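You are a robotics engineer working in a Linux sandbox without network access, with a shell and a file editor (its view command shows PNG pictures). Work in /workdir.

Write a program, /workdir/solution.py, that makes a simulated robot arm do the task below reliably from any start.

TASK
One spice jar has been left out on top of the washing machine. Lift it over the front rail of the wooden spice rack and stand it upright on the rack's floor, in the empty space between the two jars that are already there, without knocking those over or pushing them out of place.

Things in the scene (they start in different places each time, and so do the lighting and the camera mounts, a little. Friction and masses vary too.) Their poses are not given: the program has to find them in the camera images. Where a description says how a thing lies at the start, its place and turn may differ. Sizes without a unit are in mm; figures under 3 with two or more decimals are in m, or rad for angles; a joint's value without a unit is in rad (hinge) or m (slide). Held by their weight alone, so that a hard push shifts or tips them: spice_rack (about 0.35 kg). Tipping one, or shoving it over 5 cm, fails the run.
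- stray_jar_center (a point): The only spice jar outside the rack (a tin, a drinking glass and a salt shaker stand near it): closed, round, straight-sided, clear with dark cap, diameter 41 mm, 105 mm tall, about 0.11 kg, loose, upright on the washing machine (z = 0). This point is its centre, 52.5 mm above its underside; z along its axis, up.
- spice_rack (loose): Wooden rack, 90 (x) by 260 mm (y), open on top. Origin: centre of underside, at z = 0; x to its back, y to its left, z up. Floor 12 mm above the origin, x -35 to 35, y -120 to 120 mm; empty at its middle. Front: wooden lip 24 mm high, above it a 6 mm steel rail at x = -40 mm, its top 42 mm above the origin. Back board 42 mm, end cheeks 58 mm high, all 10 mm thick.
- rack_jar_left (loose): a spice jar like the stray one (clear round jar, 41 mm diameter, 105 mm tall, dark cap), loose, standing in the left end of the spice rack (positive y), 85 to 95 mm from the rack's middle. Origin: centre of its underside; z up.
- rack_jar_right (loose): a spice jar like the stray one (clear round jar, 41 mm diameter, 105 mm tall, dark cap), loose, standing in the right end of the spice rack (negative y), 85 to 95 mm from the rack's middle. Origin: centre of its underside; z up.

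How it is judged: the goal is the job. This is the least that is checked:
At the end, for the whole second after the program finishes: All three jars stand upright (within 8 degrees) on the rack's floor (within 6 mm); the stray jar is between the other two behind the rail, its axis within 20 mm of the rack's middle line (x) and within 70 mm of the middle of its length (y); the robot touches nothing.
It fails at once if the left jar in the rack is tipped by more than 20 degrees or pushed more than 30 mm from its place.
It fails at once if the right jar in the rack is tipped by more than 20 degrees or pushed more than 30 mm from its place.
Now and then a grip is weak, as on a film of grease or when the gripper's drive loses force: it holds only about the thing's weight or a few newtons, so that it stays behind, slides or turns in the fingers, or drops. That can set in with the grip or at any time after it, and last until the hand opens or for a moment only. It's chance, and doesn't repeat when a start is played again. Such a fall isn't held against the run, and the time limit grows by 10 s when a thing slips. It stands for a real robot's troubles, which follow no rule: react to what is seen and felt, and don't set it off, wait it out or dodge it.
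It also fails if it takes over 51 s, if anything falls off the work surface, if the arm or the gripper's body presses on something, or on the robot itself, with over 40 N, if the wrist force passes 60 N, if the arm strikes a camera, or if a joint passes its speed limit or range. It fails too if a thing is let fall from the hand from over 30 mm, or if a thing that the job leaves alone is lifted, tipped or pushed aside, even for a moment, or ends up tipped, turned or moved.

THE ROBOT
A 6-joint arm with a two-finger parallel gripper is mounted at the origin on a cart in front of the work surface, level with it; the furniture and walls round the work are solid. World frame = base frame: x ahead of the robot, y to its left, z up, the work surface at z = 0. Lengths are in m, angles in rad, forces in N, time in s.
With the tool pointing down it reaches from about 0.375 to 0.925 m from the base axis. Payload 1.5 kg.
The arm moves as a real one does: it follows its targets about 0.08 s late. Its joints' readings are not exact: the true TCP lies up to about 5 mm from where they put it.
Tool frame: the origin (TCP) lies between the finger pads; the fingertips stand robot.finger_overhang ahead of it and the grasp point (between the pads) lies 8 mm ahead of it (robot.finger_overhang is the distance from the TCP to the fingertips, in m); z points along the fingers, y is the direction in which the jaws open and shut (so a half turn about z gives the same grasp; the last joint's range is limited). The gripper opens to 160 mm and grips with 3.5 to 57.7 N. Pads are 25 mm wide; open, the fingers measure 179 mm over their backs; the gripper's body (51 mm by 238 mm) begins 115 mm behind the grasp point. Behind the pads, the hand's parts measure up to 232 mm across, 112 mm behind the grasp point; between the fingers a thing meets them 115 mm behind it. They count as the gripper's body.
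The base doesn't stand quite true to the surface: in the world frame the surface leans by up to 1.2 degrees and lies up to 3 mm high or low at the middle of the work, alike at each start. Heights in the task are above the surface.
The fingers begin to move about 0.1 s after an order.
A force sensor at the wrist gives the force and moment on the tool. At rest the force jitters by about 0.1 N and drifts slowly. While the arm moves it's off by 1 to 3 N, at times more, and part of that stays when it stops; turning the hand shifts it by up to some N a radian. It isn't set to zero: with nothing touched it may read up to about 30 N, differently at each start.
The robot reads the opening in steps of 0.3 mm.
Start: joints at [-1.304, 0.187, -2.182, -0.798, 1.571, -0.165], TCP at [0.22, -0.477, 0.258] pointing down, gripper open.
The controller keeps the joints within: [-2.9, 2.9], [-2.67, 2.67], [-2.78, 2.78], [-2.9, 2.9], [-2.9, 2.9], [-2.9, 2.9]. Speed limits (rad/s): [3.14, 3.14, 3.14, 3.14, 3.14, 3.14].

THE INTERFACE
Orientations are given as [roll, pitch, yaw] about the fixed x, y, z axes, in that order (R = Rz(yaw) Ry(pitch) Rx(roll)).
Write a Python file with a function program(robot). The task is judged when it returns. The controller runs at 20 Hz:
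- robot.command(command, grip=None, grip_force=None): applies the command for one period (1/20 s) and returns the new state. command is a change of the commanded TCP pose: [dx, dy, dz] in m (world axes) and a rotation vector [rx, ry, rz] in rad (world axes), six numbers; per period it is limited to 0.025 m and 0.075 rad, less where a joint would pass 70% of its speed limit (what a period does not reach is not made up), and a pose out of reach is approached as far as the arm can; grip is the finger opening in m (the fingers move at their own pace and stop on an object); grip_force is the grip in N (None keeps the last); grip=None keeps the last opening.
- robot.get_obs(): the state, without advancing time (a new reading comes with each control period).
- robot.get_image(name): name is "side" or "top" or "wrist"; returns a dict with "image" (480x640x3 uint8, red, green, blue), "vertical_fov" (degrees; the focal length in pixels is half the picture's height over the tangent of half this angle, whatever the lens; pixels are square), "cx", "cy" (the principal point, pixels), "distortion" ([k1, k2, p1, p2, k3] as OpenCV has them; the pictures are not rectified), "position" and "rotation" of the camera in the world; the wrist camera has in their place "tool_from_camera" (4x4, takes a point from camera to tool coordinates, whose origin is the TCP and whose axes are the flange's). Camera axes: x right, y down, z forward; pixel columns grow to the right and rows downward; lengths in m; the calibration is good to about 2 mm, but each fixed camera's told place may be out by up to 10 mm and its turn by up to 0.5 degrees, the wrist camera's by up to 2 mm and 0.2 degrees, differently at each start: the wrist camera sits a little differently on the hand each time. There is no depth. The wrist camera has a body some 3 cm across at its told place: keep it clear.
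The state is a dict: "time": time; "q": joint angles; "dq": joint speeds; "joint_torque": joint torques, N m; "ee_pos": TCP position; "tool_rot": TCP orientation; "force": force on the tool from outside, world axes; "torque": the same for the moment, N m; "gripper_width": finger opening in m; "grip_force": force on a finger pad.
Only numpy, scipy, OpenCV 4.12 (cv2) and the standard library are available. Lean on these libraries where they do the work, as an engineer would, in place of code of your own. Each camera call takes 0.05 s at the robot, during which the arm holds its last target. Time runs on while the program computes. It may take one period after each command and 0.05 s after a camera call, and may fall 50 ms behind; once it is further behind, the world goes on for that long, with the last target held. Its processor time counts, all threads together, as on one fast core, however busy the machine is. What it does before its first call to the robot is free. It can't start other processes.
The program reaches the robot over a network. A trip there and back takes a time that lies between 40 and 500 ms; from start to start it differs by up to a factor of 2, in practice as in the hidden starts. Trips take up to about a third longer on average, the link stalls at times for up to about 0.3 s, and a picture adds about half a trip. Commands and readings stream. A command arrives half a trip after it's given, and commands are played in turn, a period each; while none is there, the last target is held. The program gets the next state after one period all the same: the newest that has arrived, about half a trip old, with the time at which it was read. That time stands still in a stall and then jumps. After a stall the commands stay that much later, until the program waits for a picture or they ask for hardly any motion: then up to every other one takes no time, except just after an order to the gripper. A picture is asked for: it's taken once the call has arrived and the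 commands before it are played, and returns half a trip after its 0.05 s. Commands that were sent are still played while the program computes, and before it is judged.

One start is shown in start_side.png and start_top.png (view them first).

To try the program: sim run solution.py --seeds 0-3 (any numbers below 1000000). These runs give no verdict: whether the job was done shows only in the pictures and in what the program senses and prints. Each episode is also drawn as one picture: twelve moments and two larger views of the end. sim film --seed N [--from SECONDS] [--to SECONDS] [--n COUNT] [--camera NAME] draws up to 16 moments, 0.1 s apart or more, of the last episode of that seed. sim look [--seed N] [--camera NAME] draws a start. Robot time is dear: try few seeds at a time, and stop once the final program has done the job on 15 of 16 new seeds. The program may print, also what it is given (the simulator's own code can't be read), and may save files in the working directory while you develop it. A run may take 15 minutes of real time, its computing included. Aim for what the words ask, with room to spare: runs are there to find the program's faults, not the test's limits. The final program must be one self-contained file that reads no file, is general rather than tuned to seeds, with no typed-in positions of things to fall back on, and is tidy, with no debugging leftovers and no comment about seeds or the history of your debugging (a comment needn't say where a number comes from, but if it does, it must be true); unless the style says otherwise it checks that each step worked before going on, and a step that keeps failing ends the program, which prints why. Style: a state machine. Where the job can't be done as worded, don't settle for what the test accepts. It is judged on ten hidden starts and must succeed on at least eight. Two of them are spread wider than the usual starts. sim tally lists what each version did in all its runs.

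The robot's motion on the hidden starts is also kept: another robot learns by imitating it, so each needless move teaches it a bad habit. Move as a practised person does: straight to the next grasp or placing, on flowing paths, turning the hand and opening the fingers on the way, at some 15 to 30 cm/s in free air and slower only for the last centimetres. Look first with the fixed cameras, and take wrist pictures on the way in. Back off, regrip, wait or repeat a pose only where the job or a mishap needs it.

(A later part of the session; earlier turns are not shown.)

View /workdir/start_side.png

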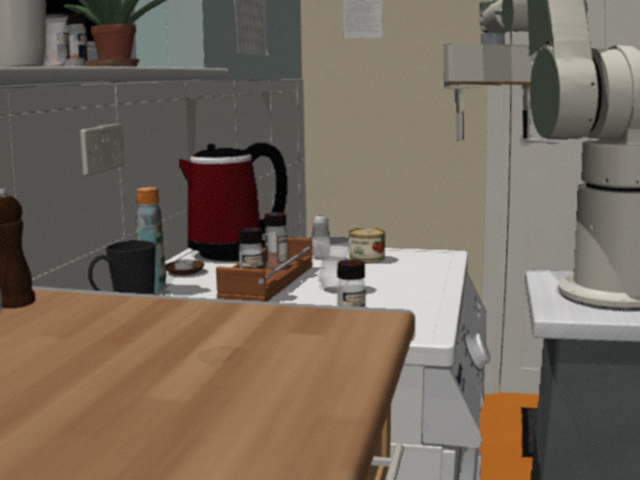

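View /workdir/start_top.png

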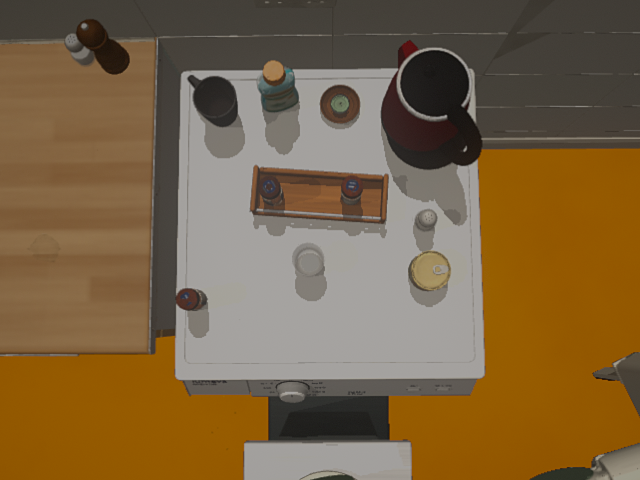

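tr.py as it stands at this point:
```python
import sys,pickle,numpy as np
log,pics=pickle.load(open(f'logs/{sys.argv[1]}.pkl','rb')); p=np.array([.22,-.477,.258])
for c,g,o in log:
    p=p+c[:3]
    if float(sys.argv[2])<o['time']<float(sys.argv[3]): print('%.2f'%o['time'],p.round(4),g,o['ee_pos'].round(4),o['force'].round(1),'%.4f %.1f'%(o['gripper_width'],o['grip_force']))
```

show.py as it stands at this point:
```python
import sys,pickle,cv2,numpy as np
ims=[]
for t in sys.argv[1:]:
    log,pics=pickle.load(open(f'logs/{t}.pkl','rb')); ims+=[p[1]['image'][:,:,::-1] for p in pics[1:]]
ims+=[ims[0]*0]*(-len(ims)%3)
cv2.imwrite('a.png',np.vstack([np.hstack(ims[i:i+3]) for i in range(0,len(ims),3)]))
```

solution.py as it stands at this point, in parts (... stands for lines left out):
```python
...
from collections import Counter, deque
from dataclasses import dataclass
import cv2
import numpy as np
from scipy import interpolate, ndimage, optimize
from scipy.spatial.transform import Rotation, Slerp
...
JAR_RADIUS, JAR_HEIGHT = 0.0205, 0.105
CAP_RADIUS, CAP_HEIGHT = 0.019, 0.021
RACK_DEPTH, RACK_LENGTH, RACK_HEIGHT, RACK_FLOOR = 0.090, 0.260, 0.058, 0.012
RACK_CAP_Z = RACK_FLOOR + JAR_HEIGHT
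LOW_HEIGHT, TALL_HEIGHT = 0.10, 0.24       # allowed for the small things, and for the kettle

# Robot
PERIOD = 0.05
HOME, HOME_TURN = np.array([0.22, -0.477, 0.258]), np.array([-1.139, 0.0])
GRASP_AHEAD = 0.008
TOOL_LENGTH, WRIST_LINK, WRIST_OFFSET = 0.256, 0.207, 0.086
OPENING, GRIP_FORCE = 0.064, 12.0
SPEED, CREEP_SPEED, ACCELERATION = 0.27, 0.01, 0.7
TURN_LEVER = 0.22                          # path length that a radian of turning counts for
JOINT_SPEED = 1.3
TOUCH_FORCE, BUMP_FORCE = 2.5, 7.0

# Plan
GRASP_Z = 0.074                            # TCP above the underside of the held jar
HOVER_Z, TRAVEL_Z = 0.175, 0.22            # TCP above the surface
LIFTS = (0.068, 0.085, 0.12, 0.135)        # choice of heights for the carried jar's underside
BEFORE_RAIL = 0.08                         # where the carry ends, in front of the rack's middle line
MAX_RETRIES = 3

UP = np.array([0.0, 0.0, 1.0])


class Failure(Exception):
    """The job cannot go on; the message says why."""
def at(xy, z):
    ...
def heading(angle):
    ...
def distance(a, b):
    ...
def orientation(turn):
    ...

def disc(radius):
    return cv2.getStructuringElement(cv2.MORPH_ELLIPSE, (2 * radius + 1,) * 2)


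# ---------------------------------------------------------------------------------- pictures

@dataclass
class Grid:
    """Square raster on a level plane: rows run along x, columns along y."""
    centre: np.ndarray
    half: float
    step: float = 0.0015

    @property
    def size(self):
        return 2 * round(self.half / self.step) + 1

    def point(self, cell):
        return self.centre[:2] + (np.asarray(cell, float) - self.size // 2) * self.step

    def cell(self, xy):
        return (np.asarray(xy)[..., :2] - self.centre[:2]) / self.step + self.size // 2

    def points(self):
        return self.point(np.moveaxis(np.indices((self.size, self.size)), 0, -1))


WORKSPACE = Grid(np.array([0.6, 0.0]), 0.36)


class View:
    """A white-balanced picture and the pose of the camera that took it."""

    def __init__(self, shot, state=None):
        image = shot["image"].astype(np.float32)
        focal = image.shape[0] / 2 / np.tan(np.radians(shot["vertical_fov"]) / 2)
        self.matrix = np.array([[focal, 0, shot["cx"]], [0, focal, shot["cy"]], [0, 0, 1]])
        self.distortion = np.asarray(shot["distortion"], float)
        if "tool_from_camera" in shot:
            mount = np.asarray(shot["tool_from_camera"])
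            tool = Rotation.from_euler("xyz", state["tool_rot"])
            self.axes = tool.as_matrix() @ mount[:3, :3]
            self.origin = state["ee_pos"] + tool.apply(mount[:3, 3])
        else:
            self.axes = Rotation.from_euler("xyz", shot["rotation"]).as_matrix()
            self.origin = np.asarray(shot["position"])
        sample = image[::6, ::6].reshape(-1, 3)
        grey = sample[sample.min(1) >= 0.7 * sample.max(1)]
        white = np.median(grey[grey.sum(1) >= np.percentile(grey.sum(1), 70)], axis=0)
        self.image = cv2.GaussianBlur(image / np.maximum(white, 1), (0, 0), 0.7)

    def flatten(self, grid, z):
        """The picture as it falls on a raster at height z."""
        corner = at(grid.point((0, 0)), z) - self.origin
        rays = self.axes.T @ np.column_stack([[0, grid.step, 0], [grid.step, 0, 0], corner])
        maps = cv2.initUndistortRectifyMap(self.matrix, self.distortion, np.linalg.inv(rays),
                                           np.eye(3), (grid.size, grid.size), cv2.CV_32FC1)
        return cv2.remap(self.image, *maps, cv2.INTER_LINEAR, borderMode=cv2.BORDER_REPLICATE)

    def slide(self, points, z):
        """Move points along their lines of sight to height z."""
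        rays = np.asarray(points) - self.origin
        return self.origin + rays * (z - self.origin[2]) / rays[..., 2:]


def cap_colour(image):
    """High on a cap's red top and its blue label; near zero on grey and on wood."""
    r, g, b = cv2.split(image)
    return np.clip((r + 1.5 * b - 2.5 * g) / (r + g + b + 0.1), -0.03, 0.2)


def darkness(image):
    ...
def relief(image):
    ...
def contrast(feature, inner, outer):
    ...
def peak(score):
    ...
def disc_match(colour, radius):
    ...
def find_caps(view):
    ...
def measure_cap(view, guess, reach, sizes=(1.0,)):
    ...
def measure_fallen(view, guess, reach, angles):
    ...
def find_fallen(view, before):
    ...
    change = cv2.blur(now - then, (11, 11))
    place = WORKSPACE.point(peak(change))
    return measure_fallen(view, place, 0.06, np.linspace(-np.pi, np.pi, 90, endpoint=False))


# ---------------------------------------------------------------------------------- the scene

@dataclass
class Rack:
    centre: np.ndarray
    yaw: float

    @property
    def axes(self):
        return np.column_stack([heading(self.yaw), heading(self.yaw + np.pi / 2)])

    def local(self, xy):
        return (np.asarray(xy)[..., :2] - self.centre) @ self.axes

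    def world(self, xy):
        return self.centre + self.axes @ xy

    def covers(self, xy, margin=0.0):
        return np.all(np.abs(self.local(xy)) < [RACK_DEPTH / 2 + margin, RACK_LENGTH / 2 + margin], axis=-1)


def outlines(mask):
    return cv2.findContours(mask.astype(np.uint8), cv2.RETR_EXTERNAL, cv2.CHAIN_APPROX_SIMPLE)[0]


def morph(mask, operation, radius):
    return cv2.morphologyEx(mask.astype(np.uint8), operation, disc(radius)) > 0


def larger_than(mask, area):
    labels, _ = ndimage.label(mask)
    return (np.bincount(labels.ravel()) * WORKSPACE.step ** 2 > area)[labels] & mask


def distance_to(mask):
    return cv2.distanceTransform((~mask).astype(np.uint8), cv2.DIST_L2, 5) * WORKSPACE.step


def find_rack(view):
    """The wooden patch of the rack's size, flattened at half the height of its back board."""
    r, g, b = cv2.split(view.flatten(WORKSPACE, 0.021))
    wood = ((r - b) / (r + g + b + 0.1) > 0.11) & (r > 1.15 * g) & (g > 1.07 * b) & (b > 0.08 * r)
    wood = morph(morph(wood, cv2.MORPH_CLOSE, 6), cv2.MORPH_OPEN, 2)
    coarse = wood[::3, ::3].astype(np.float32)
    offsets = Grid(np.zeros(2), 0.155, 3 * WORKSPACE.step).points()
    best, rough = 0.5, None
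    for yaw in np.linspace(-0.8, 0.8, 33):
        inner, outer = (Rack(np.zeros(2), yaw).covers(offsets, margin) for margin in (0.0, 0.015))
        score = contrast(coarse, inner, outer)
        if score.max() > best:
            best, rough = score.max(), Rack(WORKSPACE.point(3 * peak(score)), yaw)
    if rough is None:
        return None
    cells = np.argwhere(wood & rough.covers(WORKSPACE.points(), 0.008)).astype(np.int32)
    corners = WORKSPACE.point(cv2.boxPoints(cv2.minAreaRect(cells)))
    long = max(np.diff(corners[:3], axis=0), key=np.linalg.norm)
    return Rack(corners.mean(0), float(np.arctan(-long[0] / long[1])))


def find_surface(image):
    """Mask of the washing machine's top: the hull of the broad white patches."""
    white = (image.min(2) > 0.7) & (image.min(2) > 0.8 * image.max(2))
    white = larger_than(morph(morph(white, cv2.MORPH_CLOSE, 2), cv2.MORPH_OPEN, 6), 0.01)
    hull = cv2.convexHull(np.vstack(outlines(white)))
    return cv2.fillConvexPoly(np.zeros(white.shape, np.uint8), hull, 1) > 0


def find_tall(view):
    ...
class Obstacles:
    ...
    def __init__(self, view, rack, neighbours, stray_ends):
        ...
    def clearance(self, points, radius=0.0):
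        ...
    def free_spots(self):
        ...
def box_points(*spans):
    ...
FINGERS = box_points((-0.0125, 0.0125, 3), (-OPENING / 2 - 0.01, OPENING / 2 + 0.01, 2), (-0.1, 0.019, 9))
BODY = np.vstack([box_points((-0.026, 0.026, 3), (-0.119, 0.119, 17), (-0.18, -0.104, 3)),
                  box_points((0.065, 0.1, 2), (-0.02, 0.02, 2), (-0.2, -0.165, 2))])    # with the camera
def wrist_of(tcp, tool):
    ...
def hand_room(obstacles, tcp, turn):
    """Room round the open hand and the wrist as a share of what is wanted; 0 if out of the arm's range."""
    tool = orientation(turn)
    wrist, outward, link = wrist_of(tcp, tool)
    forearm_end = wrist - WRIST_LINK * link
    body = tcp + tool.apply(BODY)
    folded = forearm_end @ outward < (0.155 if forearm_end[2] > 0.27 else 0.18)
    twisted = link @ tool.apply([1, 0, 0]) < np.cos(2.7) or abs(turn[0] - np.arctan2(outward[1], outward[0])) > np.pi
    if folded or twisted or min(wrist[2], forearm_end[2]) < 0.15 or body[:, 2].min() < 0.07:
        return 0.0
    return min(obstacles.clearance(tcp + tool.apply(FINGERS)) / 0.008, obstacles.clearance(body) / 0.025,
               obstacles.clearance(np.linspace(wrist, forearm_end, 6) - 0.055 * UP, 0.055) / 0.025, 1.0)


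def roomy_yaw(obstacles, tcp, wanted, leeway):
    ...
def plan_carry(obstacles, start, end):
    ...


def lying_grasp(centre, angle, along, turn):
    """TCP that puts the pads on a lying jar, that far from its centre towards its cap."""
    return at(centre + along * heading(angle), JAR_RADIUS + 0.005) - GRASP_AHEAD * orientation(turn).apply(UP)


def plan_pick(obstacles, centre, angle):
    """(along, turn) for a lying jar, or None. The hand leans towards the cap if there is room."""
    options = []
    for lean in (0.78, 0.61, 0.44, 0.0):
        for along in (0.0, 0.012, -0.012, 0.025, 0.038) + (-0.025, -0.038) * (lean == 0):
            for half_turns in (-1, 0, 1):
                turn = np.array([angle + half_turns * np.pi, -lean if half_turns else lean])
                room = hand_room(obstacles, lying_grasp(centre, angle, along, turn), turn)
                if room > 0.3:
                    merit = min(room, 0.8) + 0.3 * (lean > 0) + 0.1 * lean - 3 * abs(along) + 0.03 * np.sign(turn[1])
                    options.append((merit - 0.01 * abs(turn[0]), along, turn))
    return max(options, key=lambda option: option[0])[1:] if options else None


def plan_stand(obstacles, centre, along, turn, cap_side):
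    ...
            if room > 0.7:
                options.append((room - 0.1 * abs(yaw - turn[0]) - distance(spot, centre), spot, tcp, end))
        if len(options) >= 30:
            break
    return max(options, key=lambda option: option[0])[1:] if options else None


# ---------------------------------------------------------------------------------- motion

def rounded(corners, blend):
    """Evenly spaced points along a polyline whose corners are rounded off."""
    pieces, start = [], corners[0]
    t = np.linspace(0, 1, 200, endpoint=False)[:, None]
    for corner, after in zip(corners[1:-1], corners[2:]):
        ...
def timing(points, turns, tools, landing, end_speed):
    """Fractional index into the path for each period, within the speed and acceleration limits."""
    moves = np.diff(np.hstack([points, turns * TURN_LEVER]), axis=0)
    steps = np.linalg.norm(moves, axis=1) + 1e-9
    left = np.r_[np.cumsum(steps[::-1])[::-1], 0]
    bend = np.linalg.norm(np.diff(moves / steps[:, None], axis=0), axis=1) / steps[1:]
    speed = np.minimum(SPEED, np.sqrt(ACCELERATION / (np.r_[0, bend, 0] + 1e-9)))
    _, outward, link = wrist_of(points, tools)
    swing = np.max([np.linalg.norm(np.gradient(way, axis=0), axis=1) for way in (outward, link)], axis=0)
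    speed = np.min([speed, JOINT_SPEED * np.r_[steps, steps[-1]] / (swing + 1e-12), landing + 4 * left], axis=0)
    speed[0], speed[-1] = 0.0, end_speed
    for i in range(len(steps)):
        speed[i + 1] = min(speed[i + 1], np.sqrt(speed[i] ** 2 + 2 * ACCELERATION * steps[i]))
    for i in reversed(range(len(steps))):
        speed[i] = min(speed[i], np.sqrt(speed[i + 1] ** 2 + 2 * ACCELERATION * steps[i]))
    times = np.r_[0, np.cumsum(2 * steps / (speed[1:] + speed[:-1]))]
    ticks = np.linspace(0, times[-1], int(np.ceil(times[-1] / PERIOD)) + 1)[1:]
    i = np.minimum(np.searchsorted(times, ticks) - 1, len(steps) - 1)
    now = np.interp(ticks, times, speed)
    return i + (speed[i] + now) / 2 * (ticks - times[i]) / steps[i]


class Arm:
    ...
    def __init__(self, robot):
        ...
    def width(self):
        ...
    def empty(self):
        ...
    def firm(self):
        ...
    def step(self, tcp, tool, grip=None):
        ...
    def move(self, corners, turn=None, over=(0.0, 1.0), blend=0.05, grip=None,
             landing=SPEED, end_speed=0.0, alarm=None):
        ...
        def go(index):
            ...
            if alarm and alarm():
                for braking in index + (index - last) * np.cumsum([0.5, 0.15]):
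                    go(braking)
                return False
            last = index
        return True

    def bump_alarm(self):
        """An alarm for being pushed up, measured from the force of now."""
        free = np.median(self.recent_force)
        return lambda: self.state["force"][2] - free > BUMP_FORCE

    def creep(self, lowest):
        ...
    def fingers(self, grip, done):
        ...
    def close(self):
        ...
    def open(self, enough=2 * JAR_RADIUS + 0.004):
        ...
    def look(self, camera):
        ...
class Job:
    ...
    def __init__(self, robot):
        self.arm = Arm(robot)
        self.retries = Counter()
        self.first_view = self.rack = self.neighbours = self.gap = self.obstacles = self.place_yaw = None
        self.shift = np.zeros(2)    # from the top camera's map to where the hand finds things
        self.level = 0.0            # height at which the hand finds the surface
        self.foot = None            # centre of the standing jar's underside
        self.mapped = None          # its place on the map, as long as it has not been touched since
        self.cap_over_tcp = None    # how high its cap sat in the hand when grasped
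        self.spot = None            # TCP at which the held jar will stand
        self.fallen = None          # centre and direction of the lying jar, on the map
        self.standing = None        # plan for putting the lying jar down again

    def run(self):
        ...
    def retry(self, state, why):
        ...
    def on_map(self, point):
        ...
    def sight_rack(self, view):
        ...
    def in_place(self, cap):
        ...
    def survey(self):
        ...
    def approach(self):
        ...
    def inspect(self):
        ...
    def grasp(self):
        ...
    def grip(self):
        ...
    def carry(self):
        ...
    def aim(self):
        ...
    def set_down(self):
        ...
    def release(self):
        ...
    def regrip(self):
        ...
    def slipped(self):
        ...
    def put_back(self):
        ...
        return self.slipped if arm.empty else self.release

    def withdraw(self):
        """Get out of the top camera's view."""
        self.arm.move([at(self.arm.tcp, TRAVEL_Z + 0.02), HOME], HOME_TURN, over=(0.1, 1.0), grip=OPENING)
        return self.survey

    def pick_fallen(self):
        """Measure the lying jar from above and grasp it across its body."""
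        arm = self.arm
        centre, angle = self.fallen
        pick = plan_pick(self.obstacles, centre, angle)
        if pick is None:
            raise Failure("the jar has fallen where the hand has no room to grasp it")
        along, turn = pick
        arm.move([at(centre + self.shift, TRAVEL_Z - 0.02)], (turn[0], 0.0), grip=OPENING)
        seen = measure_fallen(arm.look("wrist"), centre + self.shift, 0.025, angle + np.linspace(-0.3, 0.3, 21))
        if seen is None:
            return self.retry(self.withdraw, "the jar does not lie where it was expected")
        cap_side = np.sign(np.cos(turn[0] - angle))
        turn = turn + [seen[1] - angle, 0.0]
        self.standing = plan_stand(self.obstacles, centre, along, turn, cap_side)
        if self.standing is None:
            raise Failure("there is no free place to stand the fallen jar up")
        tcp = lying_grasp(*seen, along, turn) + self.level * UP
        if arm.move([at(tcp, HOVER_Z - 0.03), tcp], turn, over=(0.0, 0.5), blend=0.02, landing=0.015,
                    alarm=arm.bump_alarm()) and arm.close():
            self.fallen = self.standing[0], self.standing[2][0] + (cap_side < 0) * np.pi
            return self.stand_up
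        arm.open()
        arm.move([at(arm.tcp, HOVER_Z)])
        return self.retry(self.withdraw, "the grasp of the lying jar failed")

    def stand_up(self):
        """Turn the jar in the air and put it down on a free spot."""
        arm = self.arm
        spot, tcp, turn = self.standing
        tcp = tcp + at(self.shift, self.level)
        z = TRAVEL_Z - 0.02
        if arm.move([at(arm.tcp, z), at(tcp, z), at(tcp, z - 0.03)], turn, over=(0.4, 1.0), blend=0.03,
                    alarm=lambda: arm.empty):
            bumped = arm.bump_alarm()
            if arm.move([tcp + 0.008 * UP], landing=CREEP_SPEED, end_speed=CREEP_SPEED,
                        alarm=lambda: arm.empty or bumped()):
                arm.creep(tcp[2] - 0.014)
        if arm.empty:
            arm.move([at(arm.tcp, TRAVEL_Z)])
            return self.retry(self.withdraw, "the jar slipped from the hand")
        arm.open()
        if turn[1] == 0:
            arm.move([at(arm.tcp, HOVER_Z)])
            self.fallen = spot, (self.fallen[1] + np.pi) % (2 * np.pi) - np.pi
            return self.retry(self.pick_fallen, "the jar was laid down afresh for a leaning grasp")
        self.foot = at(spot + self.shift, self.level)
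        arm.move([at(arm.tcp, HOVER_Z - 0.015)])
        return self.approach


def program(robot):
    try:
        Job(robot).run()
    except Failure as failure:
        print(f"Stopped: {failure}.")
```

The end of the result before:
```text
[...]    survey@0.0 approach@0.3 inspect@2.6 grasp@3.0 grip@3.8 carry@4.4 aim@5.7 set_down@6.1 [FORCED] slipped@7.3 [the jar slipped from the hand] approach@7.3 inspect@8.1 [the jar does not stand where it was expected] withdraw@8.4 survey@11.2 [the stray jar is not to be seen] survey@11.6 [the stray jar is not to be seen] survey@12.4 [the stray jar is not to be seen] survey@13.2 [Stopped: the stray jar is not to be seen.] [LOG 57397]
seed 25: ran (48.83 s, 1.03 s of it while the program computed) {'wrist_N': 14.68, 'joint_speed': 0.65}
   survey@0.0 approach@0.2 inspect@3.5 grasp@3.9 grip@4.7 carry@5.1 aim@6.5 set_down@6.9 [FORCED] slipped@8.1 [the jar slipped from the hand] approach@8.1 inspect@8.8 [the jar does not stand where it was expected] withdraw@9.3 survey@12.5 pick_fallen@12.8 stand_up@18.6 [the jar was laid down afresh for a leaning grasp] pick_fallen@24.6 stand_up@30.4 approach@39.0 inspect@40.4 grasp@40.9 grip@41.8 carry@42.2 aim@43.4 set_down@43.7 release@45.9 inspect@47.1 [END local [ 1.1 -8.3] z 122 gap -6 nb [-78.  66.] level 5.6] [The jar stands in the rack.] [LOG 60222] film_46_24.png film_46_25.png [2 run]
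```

```bash
cd /workdir; python3 - <<'E'
import pickle,cv2,numpy as np
np.set_printoptions(suppress=True,linewidth=170)
ims=[]
for t,idx in [('07679',[4,5,6,7,8]),('55779',[2,3]),('57397',[2,3,4]),('60222',[3,4])]:
    log,pics=pickle.load(open(f'logs/{t}.pkl','rb'))
    for i in idx:
        im=pics[i][1]['image'][:,:,::-1].copy()
        if pics[i][0]=='top': im=im[40:400,100:580]
        im=cv2.resize(im,(480,360),interpolation=cv2.INTER_AREA); cv2.putText(im,f'{t} {i}',(5,20),0,.7,(0,255,0),2); ims.append(im)
cv2.imwrite('a.png',np.vstack([np.hstack(ims[i:i+4]) for i in range(0,12,4)]))
log,pics=pickle.load(open(f'logs/07679.pkl','rb'))
for c,g,o in log[::4]:
    if 26<o['time']<38.5: print(round(o['time'],2),o['ee_pos'].round(3),o['tool_rot'].round(2),o['q'].round(2),o['dq'].round(1),o['force'].round(0))
E
python3 tr.py 57397 6.6 7.6; sim film --seed 24 --from 6.8 --to 8.3 --n 16 --camera wrist
```

View /workdir/a.png

```text
26.07 [ 0.394 -0.028  0.085] [3.14 0.44 1.48] [-0.02  0.76 -2.67 -1.83  1.13 -1.49] [ 0.   1.   0.  -0.9  0.   0. ] [ 8. -4. -1.]
26.3 [ 0.392 -0.028  0.049] [-3.14  0.44  1.48] [-0.02  0.93 -2.65 -1.97  1.13 -1.49] [ 0.   0.4  0.1 -0.3  0.   0. ] [ 8. -3. -2.]
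26.48 [ 0.393 -0.028  0.039] [-3.14  0.44  1.48] [-0.02  0.98 -2.64 -2.01  1.13 -1.49] [-0.   0.2  0.  -0.2 -0.   0. ] [ 8. -3. -2.]
26.68 [ 0.392 -0.029  0.035] [3.14 0.44 1.48] [-0.02  1.   -2.64 -2.04  1.13 -1.49] [-0.   0.1  0.  -0.1 -0.  -0. ] [ 8. -3. -2.]
26.89 [ 0.392 -0.029  0.034] [3.14 0.44 1.48] [-0.02  1.   -2.64 -2.04  1.13 -1.49] [-0.  0. -0.  0.  0.  0.] [ 8. -3. -1.]
27.07 [ 0.392 -0.029  0.034] [3.14 0.44 1.48] [-0.02  1.   -2.64 -2.04  1.13 -1.49] [ 0.  0.  0. -0. -0. -0.] [ 8. -3. -2.]
27.27 [ 0.391 -0.029  0.034] [3.14 0.44 1.48] [-0.02  1.   -2.64 -2.04  1.13 -1.49] [ 0. -0. -0. -0. -0.  0.] [ 8. -3. -2.]
27.5 [ 0.39  -0.029  0.042] [-3.14  0.44  1.48] [-0.02  0.96 -2.65 -2.    1.13 -1.49] [ 0.  -0.5 -0.1  0.4 -0.   0. ] [ 8. -3. -4.]
27.68 [ 0.389 -0.029  0.072] [-3.13  0.44  1.48] [-0.02  0.82 -2.67 -1.88  1.13 -1.49] [-0.  -1.2 -0.1  1.1 -0.  -0. ] [ 8. -3. -4.]
27.9 [ 0.388 -0.029  0.133] [-3.14  0.44  1.48] [-0.02  0.51 -2.67 -1.57  1.13 -1.49] [ 0.  -1.4  0.1  1.5  0.  -0. ] [ 8. -3. -4.]
28.1 [ 0.389 -0.029  0.18 ] [3.14 0.44 1.47] [-0.02  0.28 -2.64 -1.31  1.13 -1.48] [ 0.1 -0.8  0.2  1.   0.   0.1] [ 8. -5. -2.]
28.3 [ 0.386 -0.016  0.197] [3.14 0.44 1.47] [ 0.01  0.18 -2.6  -1.16  1.14 -1.44] [ 0.2 -0.3  0.2  0.7  0.1  0.4] [ 8. -3. -3.]
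28.48 [0.383 0.003 0.198] [-3.14  0.39  1.38] [ 0.03  0.13 -2.56 -1.04  1.19 -1.33] [-0.  -0.2  0.3  0.7  0.5  0.8] [ 8. -2. -3.]
28.7 [0.382 0.025 0.199] [-3.14  0.28  1.17] [ 0.01  0.09 -2.53 -0.93  1.32 -1.14] [-0.2 -0.1  0.   0.2  0.6  0.8] [ 8. -3. -4.]
28.9 [0.381 0.04  0.199] [3.14 0.17 0.96] [-0.03  0.07 -2.54 -0.95  1.43 -0.98] [-0.2 -0.1 -0.2 -0.3  0.5  0.8] [ 7. -2. -3.]
29.07 [0.379 0.052 0.199] [3.14 0.08 0.78] [-0.05  0.06 -2.59 -1.03  1.51 -0.83] [-0.1  0.  -0.4 -0.7  0.4  0.9] [ 7. -2. -3.]
29.29 [0.379 0.065 0.2  ] [ 3.14 -0.05  0.55] [-0.07  0.08 -2.69 -1.24  1.59 -0.62] [-0.   0.3 -0.5 -1.3  0.3  1. ] [ 6. -1. -4.]
29.51 [0.382 0.077 0.201] [ 3.14 -0.15  0.32] [-0.06  0.18 -2.78 -1.54  1.63 -0.38] [ 0.1  0.4  0.  -1.   0.2  0.8] [ 6. -0. -6.]
29.7 [0.388 0.081 0.206] [ 3.14 -0.18  0.27] [-0.05  0.2  -2.78 -1.58  1.62 -0.31] [ 0.2  0.2 -0.  -0.6 -0.1  0.9] [ 6. -3. -5.]
29.9 [0.409 0.097 0.218] [ 3.14 -0.27  0.07] [ 0.02  0.29 -2.78 -1.77  1.58 -0.05] [ 0.4  0.6  0.  -1.1 -0.4  1.4] [ 6. -1. -4.]
30.11 [0.423 0.114 0.223] [ 3.14 -0.37 -0.14] [ 0.13  0.42 -2.78 -1.99  1.47  0.25] [ 0.6  0.7 -0.  -1.  -0.7  1.5] [ 8. -0. -4.]
30.29 [0.425 0.126 0.222] [ 3.13 -0.47 -0.34] [ 0.24  0.54 -2.78 -2.14  1.32  0.53] [ 0.7  0.5  0.  -0.5 -0.9  1.5] [ 7.  1. -5.]
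30.51 [0.423 0.139 0.221] [ 3.13 -0.58 -0.56] [ 0.38  0.58 -2.74 -2.11  1.1   0.86] [ 0.7 -0.1  0.3  0.8 -1.   1.6] [ 8.  0. -5.]
30.67 [0.421 0.149 0.22 ] [ 3.13 -0.67 -0.72] [ 0.48  0.54 -2.68 -1.91  0.95  1.13] [ 0.6 -0.5  0.5  1.8 -0.9  1.7] [ 8.  1. -5.]
30.89 [0.419 0.162 0.221] [ 3.13 -0.78 -0.93] [ 0.58  0.42 -2.56 -1.44  0.79  1.5 ] [ 0.3 -0.5  0.6  2.2 -0.5  1.6] [ 9. -0. -6.]
31.09 [0.418 0.172 0.221] [ 3.13 -0.86 -1.09] [ 0.63  0.35 -2.41 -1.01  0.72  1.8 ] [ 0.2 -0.2  0.8  2.2 -0.2  1.5] [ 9.  0. -6.]
31.3 [0.416 0.184 0.221] [ 3.13 -0.94 -1.24] [ 0.66  0.34 -2.22 -0.55  0.7   2.11] [ 0.1  0.1  1.1  2.2 -0.   1.5] [ 9. -1. -5.]
31.48 [0.416 0.198 0.218] [ 3.13 -1.02 -1.39] [ 0.68  0.41 -2.   -0.17  0.73  2.37] [0.1 0.6 1.3 1.9 0.2 1.4] [ 9. -1. -5.]
31.69 [0.417 0.21  0.199] [ 3.13 -1.08 -1.49] [ 0.68  0.52 -1.83  0.05  0.77  2.55] [0.  0.3 0.2 0.2 0.1 0.3] [11. -1. -6.]
31.91 [0.416 0.211 0.191] [ 3.13 -1.09 -1.51] [ 0.68  0.54 -1.82  0.05  0.77  2.56] [ 0.   0.   0.  -0.1 -0.   0. ] [ 9. -1. -4.]
32.08 [0.419 0.212 0.175] [-3.14 -1.08 -1.52] [ 0.68  0.57 -1.83  0.    0.77  2.56] [ 0.   0.3 -0.1 -0.4  0.  -0. ] [ 9. -1. -3.]
32.31 [0.416 0.211 0.129] [ 3.13 -1.09 -1.5 ] [ 0.68  0.66 -1.86 -0.11  0.77  2.56] [ 0.   0.4 -0.1 -0.4  0.   0. ] [ 9. -1. -7.]
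32.5 [0.417 0.211 0.106] [ 3.13 -1.09 -1.5 ] [ 0.68  0.7  -1.87 -0.16  0.77  2.56] [ 0.   0.2 -0.  -0.2  0.  -0. ] [ 8. -1. -5.]
32.69 [0.418 0.212 0.096] [ 3.14 -1.09 -1.51] [ 0.68  0.72 -1.87 -0.19  0.77  2.56] [ 0.   0.1 -0.  -0.1 -0.  -0. ] [ 9. -1. -6.]
32.88 [0.418 0.212 0.091] [ 3.14 -1.09 -1.51] [ 0.68  0.74 -1.87 -0.2   0.77  2.56] [ 0.  0. -0. -0. -0.  0.] [ 9. -1. -6.]
33.1 [0.418 0.212 0.088] [ 3.14 -1.09 -1.51] [ 0.68  0.74 -1.87 -0.21  0.77  2.56] [-0.  0. -0. -0. -0. -0.] [ 9. -1. -5.]
33.3 [0.418 0.212 0.086] [ 3.14 -1.09 -1.51] [ 0.68  0.75 -1.87 -0.21  0.77  2.56] [-0.  0. -0. -0. -0. -0.] [10. -1. -5.]
33.51 [0.418 0.212 0.084] [ 3.14 -1.09 -1.51] [ 0.68  0.75 -1.87 -0.22  0.77  2.56] [ 0.  0. -0. -0.  0. -0.] [ 9. -1. -5.]
33.7 [0.418 0.212 0.082] [ 3.14 -1.09 -1.51] [ 0.68  0.76 -1.87 -0.22  0.77  2.56] [ 0.  0. -0. -0. -0. -0.] [ 9. -1. -5.]
33.9 [0.418 0.212 0.08 ] [ 3.14 -1.09 -1.51] [ 0.68  0.76 -1.87 -0.23  0.77  2.56] [ 0.  0. -0. -0. -0. -0.] [10. -0. -5.]
34.1 [0.418 0.212 0.078] [ 3.14 -1.09 -1.51] [ 0.68  0.76 -1.87 -0.23  0.77  2.56] [ 0.  0. -0. -0.  0.  0.] [ 9. -1. -5.]
34.28 [0.418 0.212 0.076] [ 3.14 -1.09 -1.51] [ 0.68  0.77 -1.87 -0.23  0.77  2.56] [-0.  0. -0. -0.  0.  0.] [ 9. -1. -5.]
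34.51 [0.418 0.212 0.074] [ 3.14 -1.09 -1.51] [ 0.68  0.77 -1.87 -0.24  0.77  2.56] [-0.  0. -0. -0. -0.  0.] [ 9. -1. -5.]
34.7 [0.418 0.212 0.072] [ 3.14 -1.09 -1.51] [ 0.68  0.78 -1.87 -0.24  0.77  2.56] [ 0.  0. -0. -0.  0.  0.] [ 9. -0. -6.]
34.91 [0.418 0.212 0.07 ] [ 3.14 -1.09 -1.51] [ 0.68  0.78 -1.87 -0.25  0.77  2.56] [ 0.  0.  0. -0. -0.  0.] [ 9. -1. -6.]
35.11 [0.418 0.212 0.068] [ 3.14 -1.09 -1.51] [ 0.68  0.79 -1.87 -0.25  0.77  2.56] [-0.  0. -0. -0. -0. -0.] [10. -0. -5.]
35.29 [0.418 0.212 0.067] [ 3.14 -1.09 -1.51] [ 0.68  0.79 -1.87 -0.26  0.77  2.56] [ 0.  -0.  -0.  -0.  -0.1 -0. ] [ 9. -1. -4.]
35.51 [0.418 0.212 0.067] [ 3.14 -1.09 -1.51] [ 0.68  0.79 -1.87 -0.26  0.77  2.56] [ 0. -0.  0. -0. -0. -0.] [ 9. -1. -4.]
35.68 [0.418 0.212 0.067] [ 3.14 -1.09 -1.51] [ 0.68  0.79 -1.87 -0.26  0.77  2.56] [ 0. -0.  0. -0. -0.  0.] [ 9. -1. -4.]
35.9 [0.418 0.212 0.067] [ 3.13 -1.09 -1.51] [ 0.68  0.79 -1.87 -0.25  0.77  2.56] [-0.  -0.1 -0.   0.1  0.   0. ] [ 9. -1. -5.]
36.09 [0.417 0.211 0.086] [ 3.13 -1.09 -1.5 ] [ 0.68  0.75 -1.87 -0.21  0.77  2.56] [-0.  -0.4  0.   0.4  0.   0. ] [ 9. -1. -6.]
36.27 [0.416 0.211 0.124] [ 3.13 -1.09 -1.5 ] [ 0.68  0.67 -1.86 -0.12  0.77  2.56] [ 0.  -0.5  0.1  0.6 -0.  -0. ] [ 9. -1. -4.]
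36.5 [0.418 0.212 0.173] [-3.14 -1.08 -1.52] [ 0.68  0.57 -1.84 -0.01  0.77  2.56] [ 0.  -0.2  0.1  0.3 -0.  -0. ] [ 9. -1. -3.]
36.7 [0.418 0.212 0.184] [ 3.14 -1.09 -1.51] [ 0.68  0.55 -1.83  0.03  0.77  2.56] [-0.   0.   0.   0.1  0.   0. ] [ 9. -0. -3.]
36.91 [0.418 0.212 0.19 ] [ 3.13 -1.08 -1.5 ] [ 0.68  0.54 -1.82  0.04  0.77  2.56] [-0.  -0.1 -0.1 -0.2  0.1 -0.2] [ 9. -1. -4.]
37.09 [0.417 0.212 0.192] [ 3.13 -1.   -1.51] [ 0.66  0.5  -1.88 -0.07  0.81  2.48] [-0.2 -0.4 -0.5 -1.   0.4 -0.6] [ 9. -0. -5.]
37.29 [0.417 0.21  0.195] [ 3.13 -0.8  -1.53] [ 0.61  0.4  -2.02 -0.33  0.93  2.33] [-0.3 -0.5 -0.7 -1.4  0.7 -0.9] [10.  0. -4.]
37.5 [0.417 0.208 0.198] [ 3.14 -0.55 -1.56] [ 0.53  0.31 -2.16 -0.6   1.1   2.16] [-0.5 -0.4 -0.6 -1.2  0.9 -0.7] [10.  1. -3.]
37.71 [0.418 0.206 0.2  ] [ 3.14 -0.3  -1.59] [ 0.42  0.25 -2.29 -0.83  1.3   2.03] [-0.6 -0.2 -0.6 -1.   1.  -0.6] [ 9.  2. -3.]
38.47 [0.419 0.199 0.2  ] [ 3.14  0.04 -1.62] [ 0.23  0.22 -2.44 -1.1   1.61  1.86] [ 0.  0. -0. -0.  0.  0.] [ 9.  1. -3.]
6.61 [0.5445 0.0089 0.1904] 0.042 [0.4961 0.0049 0.199 ] [-0.9 -1.1  1.7] 0.0406 12.0
6.66 [0.5496 0.0093 0.1851] 0.042 [0.5046 0.0055 0.1989] [-2.1 -0.6  1.7] 0.0406 12.0
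6.72 [0.5536 0.0095 0.1784] 0.042 [0.5164 0.0063 0.1988] [-0.3 -0.1  2.2] 0.0406 12.0
6.78 [0.5563 0.0097 0.1703] 0.042 [0.528  0.0067 0.1983] [-1.3 -1.1  2.3] 0.0406 12.0
6.82 [0.5578 0.0098 0.1604] 0.0 [0.5358 0.0073 0.1967] [0.1 0.1 2.2] 0.0406 12.0
6.88 [0.558  0.0099 0.1489] None [0.544  0.0078 0.1922] [-0.2 -1.7  3. ] 0.0409 1.9
6.92 [0.558  0.0099 0.1385] None [0.5484 0.0083 0.1879] [ 1.1 -0.1  3.7] 0.0415 0.0
6.97 [0.558  0.0099 0.1299] None [0.5516 0.0084 0.1826] [-1.9 -1.8  3. ] 0.0418 0.0
7.02 [0.558  0.0099 0.1227] None [0.5555 0.0089 0.1771] [-0.9  0.4  4.9] 0.0418 0.0
7.03 [0.558  0.0099 0.1169] None [0.5568 0.009  0.1749] [0.1 0.8 4.9] 0.0418 0.0
7.12 [0.558  0.0099 0.1121] None [0.5608 0.0089 0.1579] [ 0.2 -0.6  4.5] 0.0388 0.0
7.16 [0.558  0.0099 0.1081] None [0.561  0.0089 0.1503] [ 1.3 -1.6  2.9] 0.0336 0.0
7.21 [0.558  0.0099 0.1049] None [0.5596 0.0089 0.1382] [-0.9 -1.   1.9] 0.0248 0.0
7.27 [0.558  0.0099 0.1033] None [0.5578 0.0092 0.1261] [-1.7 -0.3  1.7] 0.0133 0.0
7.32 [0.558  0.0099 0.1028] None [0.5575 0.0093 0.1186] [-1.1 -0.3  1. ] 0.0052 0.0
7.37 [0.558  0.0099 0.1036] 0.064 [0.5579 0.0092 0.1131] [-1.3 -0.7  2. ] 0.0018 0.0
7.42 [0.558  0.0099 0.106 ] 0.064 [0.5584 0.0092 0.1088] [-1.4 -0.6  2.4] 0.0006 0.0
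7.47 [0.558  0.0099 0.11  ] 0.064 [0.5586 0.0091 0.1049] [-1.1 -1.1  2.1] 0.0006 0.0
7.50 [0.558  0.0099 0.1156] 0.064 [0.5585 0.0091 0.1035] [-1.  -0.8  2.2] 0.0006 0.0
7.58 [0.558  0.0099 0.1228] 0.064 [0.5578 0.0093 0.1012] [-1.3 -1.2  2.4] 0.0006 0.0
picture: /workdir/pics/part_0_24.png
```

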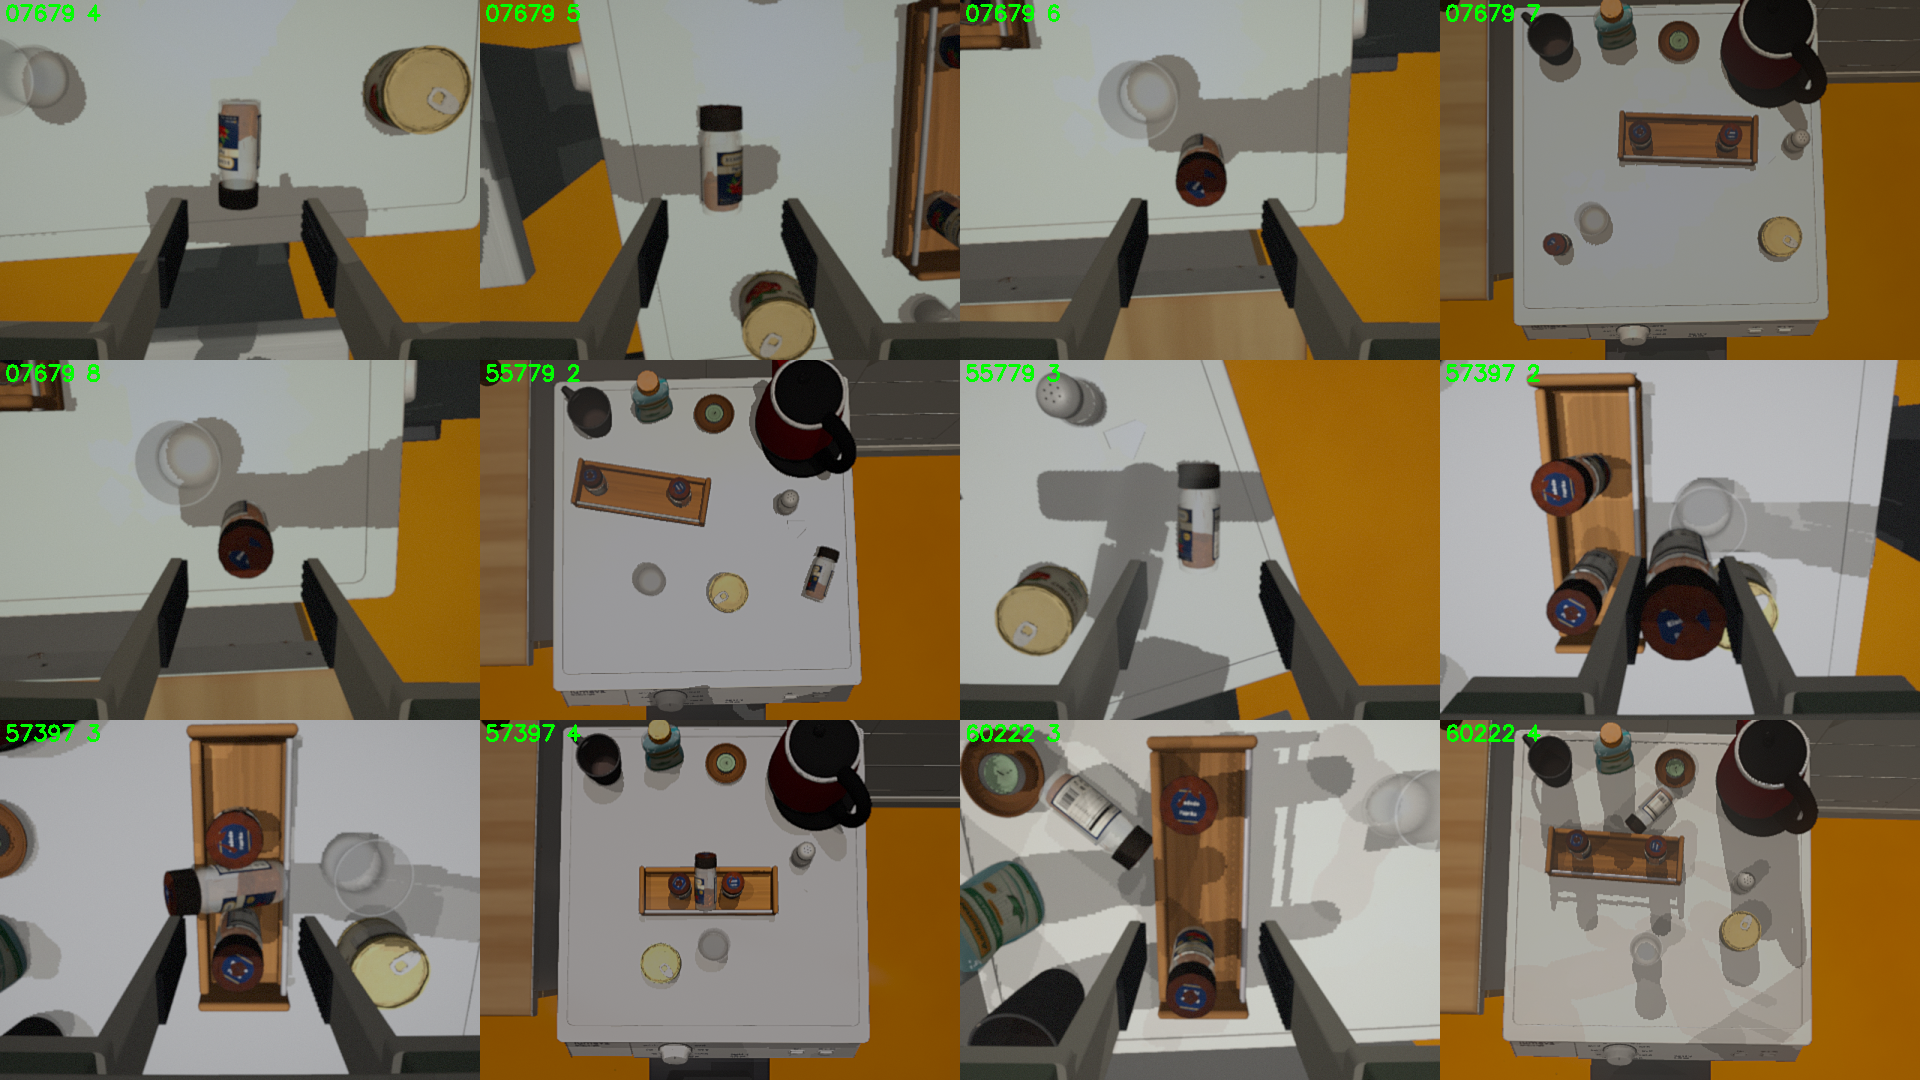

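```bash
cd /workdir; python3 - <<'E'
s=open('solution.py').read()
def rep(a,b):
    global s
    assert s.count(a)==1,(s.count(a),a); s=s.replace(a,b)
rep("TOOL_LENGTH, WRIST_LINK, WRIST_OFFSET = 0.256, 0.207, 0.086","TOOL_LENGTH, WRIST_LINK, WRIST_OFFSET, SHOULDER_Z = 0.256, 0.207, 0.086, 0.34")
rep("JOINT_SPEED = 1.3\n","SWING_SPEED = 1.15                         # of the arm's plane and of the wrist link\n"); rep("JOINT_SPEED *","SWING_SPEED *")
rep('''    folded = forearm_end @ outward < (0.155 if forearm_end[2] > 0.27 else 0.18)
''','''    folded = forearm_end @ outward < (0.163 if forearm_end[2] > SHOULDER_Z - 0.07 else 0.18)
''')
a=s.index("def plan_pick"); b=s.index("# ---------------------------------------------------------------------------------- motion")
s=s[:a]+'''@dataclass
class Righting:
    """How to take a lying jar and put it down again."""
    along: float            # of the grasp, from the jar's centre towards its cap
    pick: np.ndarray        # turn of the hand at the grasp
    cap_side: int           # 1 if the cap lies on the wrist camera's side, otherwise -1
    spot: np.ndarray = None
    tcp: np.ndarray = None
    put: np.ndarray = None

    @property
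    def stands(self):
        """A grasp from straight above cannot stand the jar up: it lays it where a leaning one has room."""
        return self.pick[1] != 0


def plan_righting(obstacles, centre, angle):
    """The best grasp of a lying jar for which there is also a place to put it down, or None."""
    options = []
    for lean in (0.78, 0.61, 0.44, 0.0):
        for along in (0.0, 0.012, -0.012, 0.025, 0.038) + (-0.025, -0.038) * (lean == 0):
            for half_turns, cap_side in ((-1, -1), (0, 1), (1, -1)):
                turn = np.array([angle + half_turns * np.pi, cap_side * lean])
                room = hand_room(obstacles, lying_grasp(centre, angle, along, turn), turn)
                if room > 0.3:
                    merit = min(room, 0.8) + 0.3 * (lean > 0) + 0.1 * lean - 3 * abs(along) + 0.03 * cap_side
                    options.append((merit, Righting(along, turn, cap_side)))
    plans = [plan for _, plan in sorted(options, key=lambda option: -option[0])]
    for plan in [plan for plan in plans if plan.stands and plan is plans[0] or plan.stands and plans[0].stands][:3] + [plan for plan in plans if not plan.stands][:1]:
        if choose_spot(obstacles, centre, plan):
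            return plan
    return None


def choose_spot(obstacles, centre, plan):
    """Fill in where the plan puts the jar down, with the hand turned sideways. False if nowhere."""
    best, side = -np.inf, plan.cap_side
    for spot in sorted(obstacles.free_spots(), key=lambda xy: distance(xy, centre)):
        if 1 - distance(spot, centre) < best:
            break
        if hand_room(obstacles, at(spot, GRASP_Z), (-np.pi / 2, 0.0)) < 1:
            continue
        for yaw in np.arctan2(spot[1], spot[0]) + np.outer((-1, 1), (1.2, 1.6, 2.0)).ravel():
            if plan.stands:
                put = np.array([yaw, plan.pick[1] - side * np.pi / 2])
                tcp = (at(spot - side * GRASP_ABOVE_AXIS * heading(yaw), JAR_HEIGHT / 2 + plan.along)
                       - GRASP_AHEAD * orientation(put).apply(UP))
                room = hand_room(obstacles, tcp, put)
            else:
                put, leaning, angle = np.array([yaw, 0.0]), (yaw, side * 0.78), yaw + (side < 0) * np.pi
                tcp = lying_grasp(spot, angle, plan.along, put)
                room = min(hand_room(obstacles, tcp, put),
                           hand_room(obstacles, lying_grasp(spot, angle, 0.0, leaning), leaning))
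            merit = room - 0.05 * abs(yaw - plan.pick[0]) - distance(spot, centre)
            if room > 0.6 and merit > best:
                best, plan.spot, plan.tcp, plan.put = merit, spot, tcp, put
    return plan.spot is not None


'''+s[b:]
rep('''    for plan in [plan for plan in plans if plan.stands and plan is plans[0] or plan.stands and plans[0].stands][:3] + [plan for plan in plans if not plan.stands][:1]:
        if choose_spot(obstacles, centre, plan):
            return plan
    return None
''','''    plans = plans[:3] + [plan for plan in plans[3:] if not plan.stands][:1]
    return next((plan for plan in plans if choose_spot(obstacles, centre, plan)), None)
''')
rep("heading(angle), JAR_RADIUS + 0.005) - GRASP_AHEAD * orientation(turn).apply(UP)","heading(angle), JAR_RADIUS + GRASP_ABOVE_AXIS)\n            - GRASP_AHEAD * orientation(turn).apply(UP))")
rep("    return at(centre + along *","    return (at(centre + along *")
rep("MAX_RETRIES = 3","GRASP_ABOVE_AXIS = 0.005                   # of a lying jar, to keep the fingertips off the surface\nMAX_RETRIES = 3")
rep("self.standing = None        # plan for putting the lying jar down again","self.righting = None")
a=s.index("    def pick_fallen"); b=s.index("def program")
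s=s[:a]+'''    def pick_fallen(self):
        """Measure the lying jar from above and grasp it across its body."""
        arm = self.arm
        centre, angle = self.fallen
        plan = self.righting = plan_righting(self.obstacles, centre, angle)
        if plan is None:
            raise Failure("the jar has fallen where the hand has no room to take it and stand it up")
        arm.move([at(centre + self.shift, HOVER_Z)], (plan.pick[0], 0.0), grip=OPENING)
        seen = measure_fallen(arm.look("wrist"), centre + self.shift, 0.025, angle + np.linspace(-0.3, 0.3, 21))
        if seen is None:
            return self.retry(self.withdraw, "the jar does not lie where it was expected")
        turn = plan.pick + [seen[1] - angle, 0.0]
        tcp = lying_grasp(*seen, plan.along, turn) + self.level * UP
        if arm.move([at(tcp, HOVER_Z - 0.03), tcp], turn, over=(0.0, 0.5), blend=0.02, landing=0.015,
                    alarm=arm.bump_alarm()) and arm.close():
            return self.turn_fallen
        arm.open()
        arm.rise_upright(TRAVEL_Z)
        return self.retry(self.withdraw, "the grasp of the lying jar failed")

    def turn_fallen(self):
        """Take the jar above its free spot. The hand yaws only while upright, which keeps the elbow in range."""
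        arm, plan = self.arm, self.righting
        above = at(plan.tcp[:2] + self.shift, TRAVEL_Z - 0.02)
        arm.rise_upright(above[2])
        if (arm.move([above], (plan.put[0], 0.0), alarm=lambda: arm.empty)
                and arm.move([above - 0.02 * UP], plan.put, alarm=lambda: arm.empty)):
            return self.put_fallen
        arm.rise_upright(TRAVEL_Z)
        return self.retry(self.withdraw, "the jar fell from the hand")

    def put_fallen(self):
        arm, plan = self.arm, self.righting
        tcp = plan.tcp + at(self.shift, self.level)
        bumped = arm.bump_alarm()
        if arm.move([tcp + 0.005 * UP], landing=CREEP_SPEED, end_speed=CREEP_SPEED,
                    alarm=lambda: arm.empty or bumped()):
            arm.creep(tcp[2] - 0.016)
        lost = arm.empty
        if not lost:
            arm.open()
        arm.rise_upright(self.level + HOVER_Z)
        if lost:
            return self.retry(self.withdraw, "the jar fell from the hand")
        if plan.stands:
            self.foot = at(plan.spot + self.shift, self.level)
            return self.approach
        self.fallen = plan.spot, np.arctan2(*(plan.cap_side * heading(plan.put[0]))[::-1])
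        return self.retry(self.pick_fallen, "the jar had to be laid down afresh")


'''+s[b:]
rep('''    def bump_alarm(self):''','''    def rise_upright(self, z):
        """Go straight up, and bring the hand upright once the fingers are above a standing jar."""
        clear = np.clip((JAR_HEIGHT + 0.03 - self.tcp[2]) / max(z - self.tcp[2], 0.01), 0, 0.8)
        self.move([at(self.tcp, z)], (self.turn[0], 0.0), over=(clear, 1.0))

    def bump_alarm(self):''')
open('solution.py','w').write(s)
E
cat > t8.py <<'E'
from solution import *
import pickle,time
for t in ('20995','61722','53636','07679','55779','60222','34673','57397'):
    log,pics=pickle.load(open(f'logs/{t}.pkl','rb')); T=[View(p[1]) for p in pics if p[0]=='top']; v0,v=T[:2]
    t0=time.process_time(); f=find_fallen(v,v0); print(t,f)
    if f:
        r=find_rack(v); ob=Obstacles(v,r,[c[:2] for c in find_caps(v)],[at(f[0]+w*.042*heading(f[1]),.02) for w in (-1,1)])
        print('  ',plan_righting(ob,*f),len(ob.free_spots()),round(time.process_time()-t0,2))
E
python3 t8.py
```

```text
20995 (array([ 0.4455, -0.108 ]), np.float64(-2.0943951023931957))
   Righting(along=0.0, pick=array([-2.0943951,  0.       ]), cap_side=1, spot=array([0.432, 0.024]), tcp=array([0.432 , 0.024 , 0.0335]), put=array([-1.94450149,  0.        ])) 94 0.64
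61722 (array([0.5145, 0.0495]), np.float64(-0.06981317007977328))
   Righting(along=0.0, pick=array([-0.06981317,  0.44      ]), cap_side=1, spot=array([0.504, 0.096]), tcp=array([0.50206213, 0.10808361, 0.05590752]), put=array([-1.41177849, -1.13079633])) 60 0.56
53636 (array([ 0.3165, -0.009 ]), np.float64(-2.9321531433504737))
   None 106 0.52
07679 (array([ 0.366, -0.039]), np.float64(3.07177948351002))
   Righting(along=-0.012, pick=array([-0.06981317, -0.        ]), cap_side=-1, spot=array([ 0.384, -0.048]), tcp=array([ 0.37769139, -0.05820791,  0.0335    ]), put=array([-2.12435499,  0.        ])) 75 0.63
55779 (array([ 0.492, -0.219]), np.float64(-0.34906585039886595))
   Righting(along=0.0, pick=array([-0.34906585,  0.44      ]), cap_side=1, spot=array([ 0.48 , -0.216]), tcp=array([ 0.47530596, -0.22730199,  0.05590752]), put=array([ 1.17714607, -1.13079633])) 49 0.6
60222 (array([0.7125, 0.0135]), np.float64(2.373647782712288))
   Righting(along=0.012, pick=array([2.37364778, 0.        ]), cap_side=1, spot=array([0.456, 0.144]), tcp=array([0.44795222, 0.1529013 , 0.0335    ]), put=array([2.30587887, 0.        ])) 32 0.56
34673 (array([0.4515, 0.018 ]), np.float64(-0.6283185307179586))
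   None 65 0.54
57397 None
```

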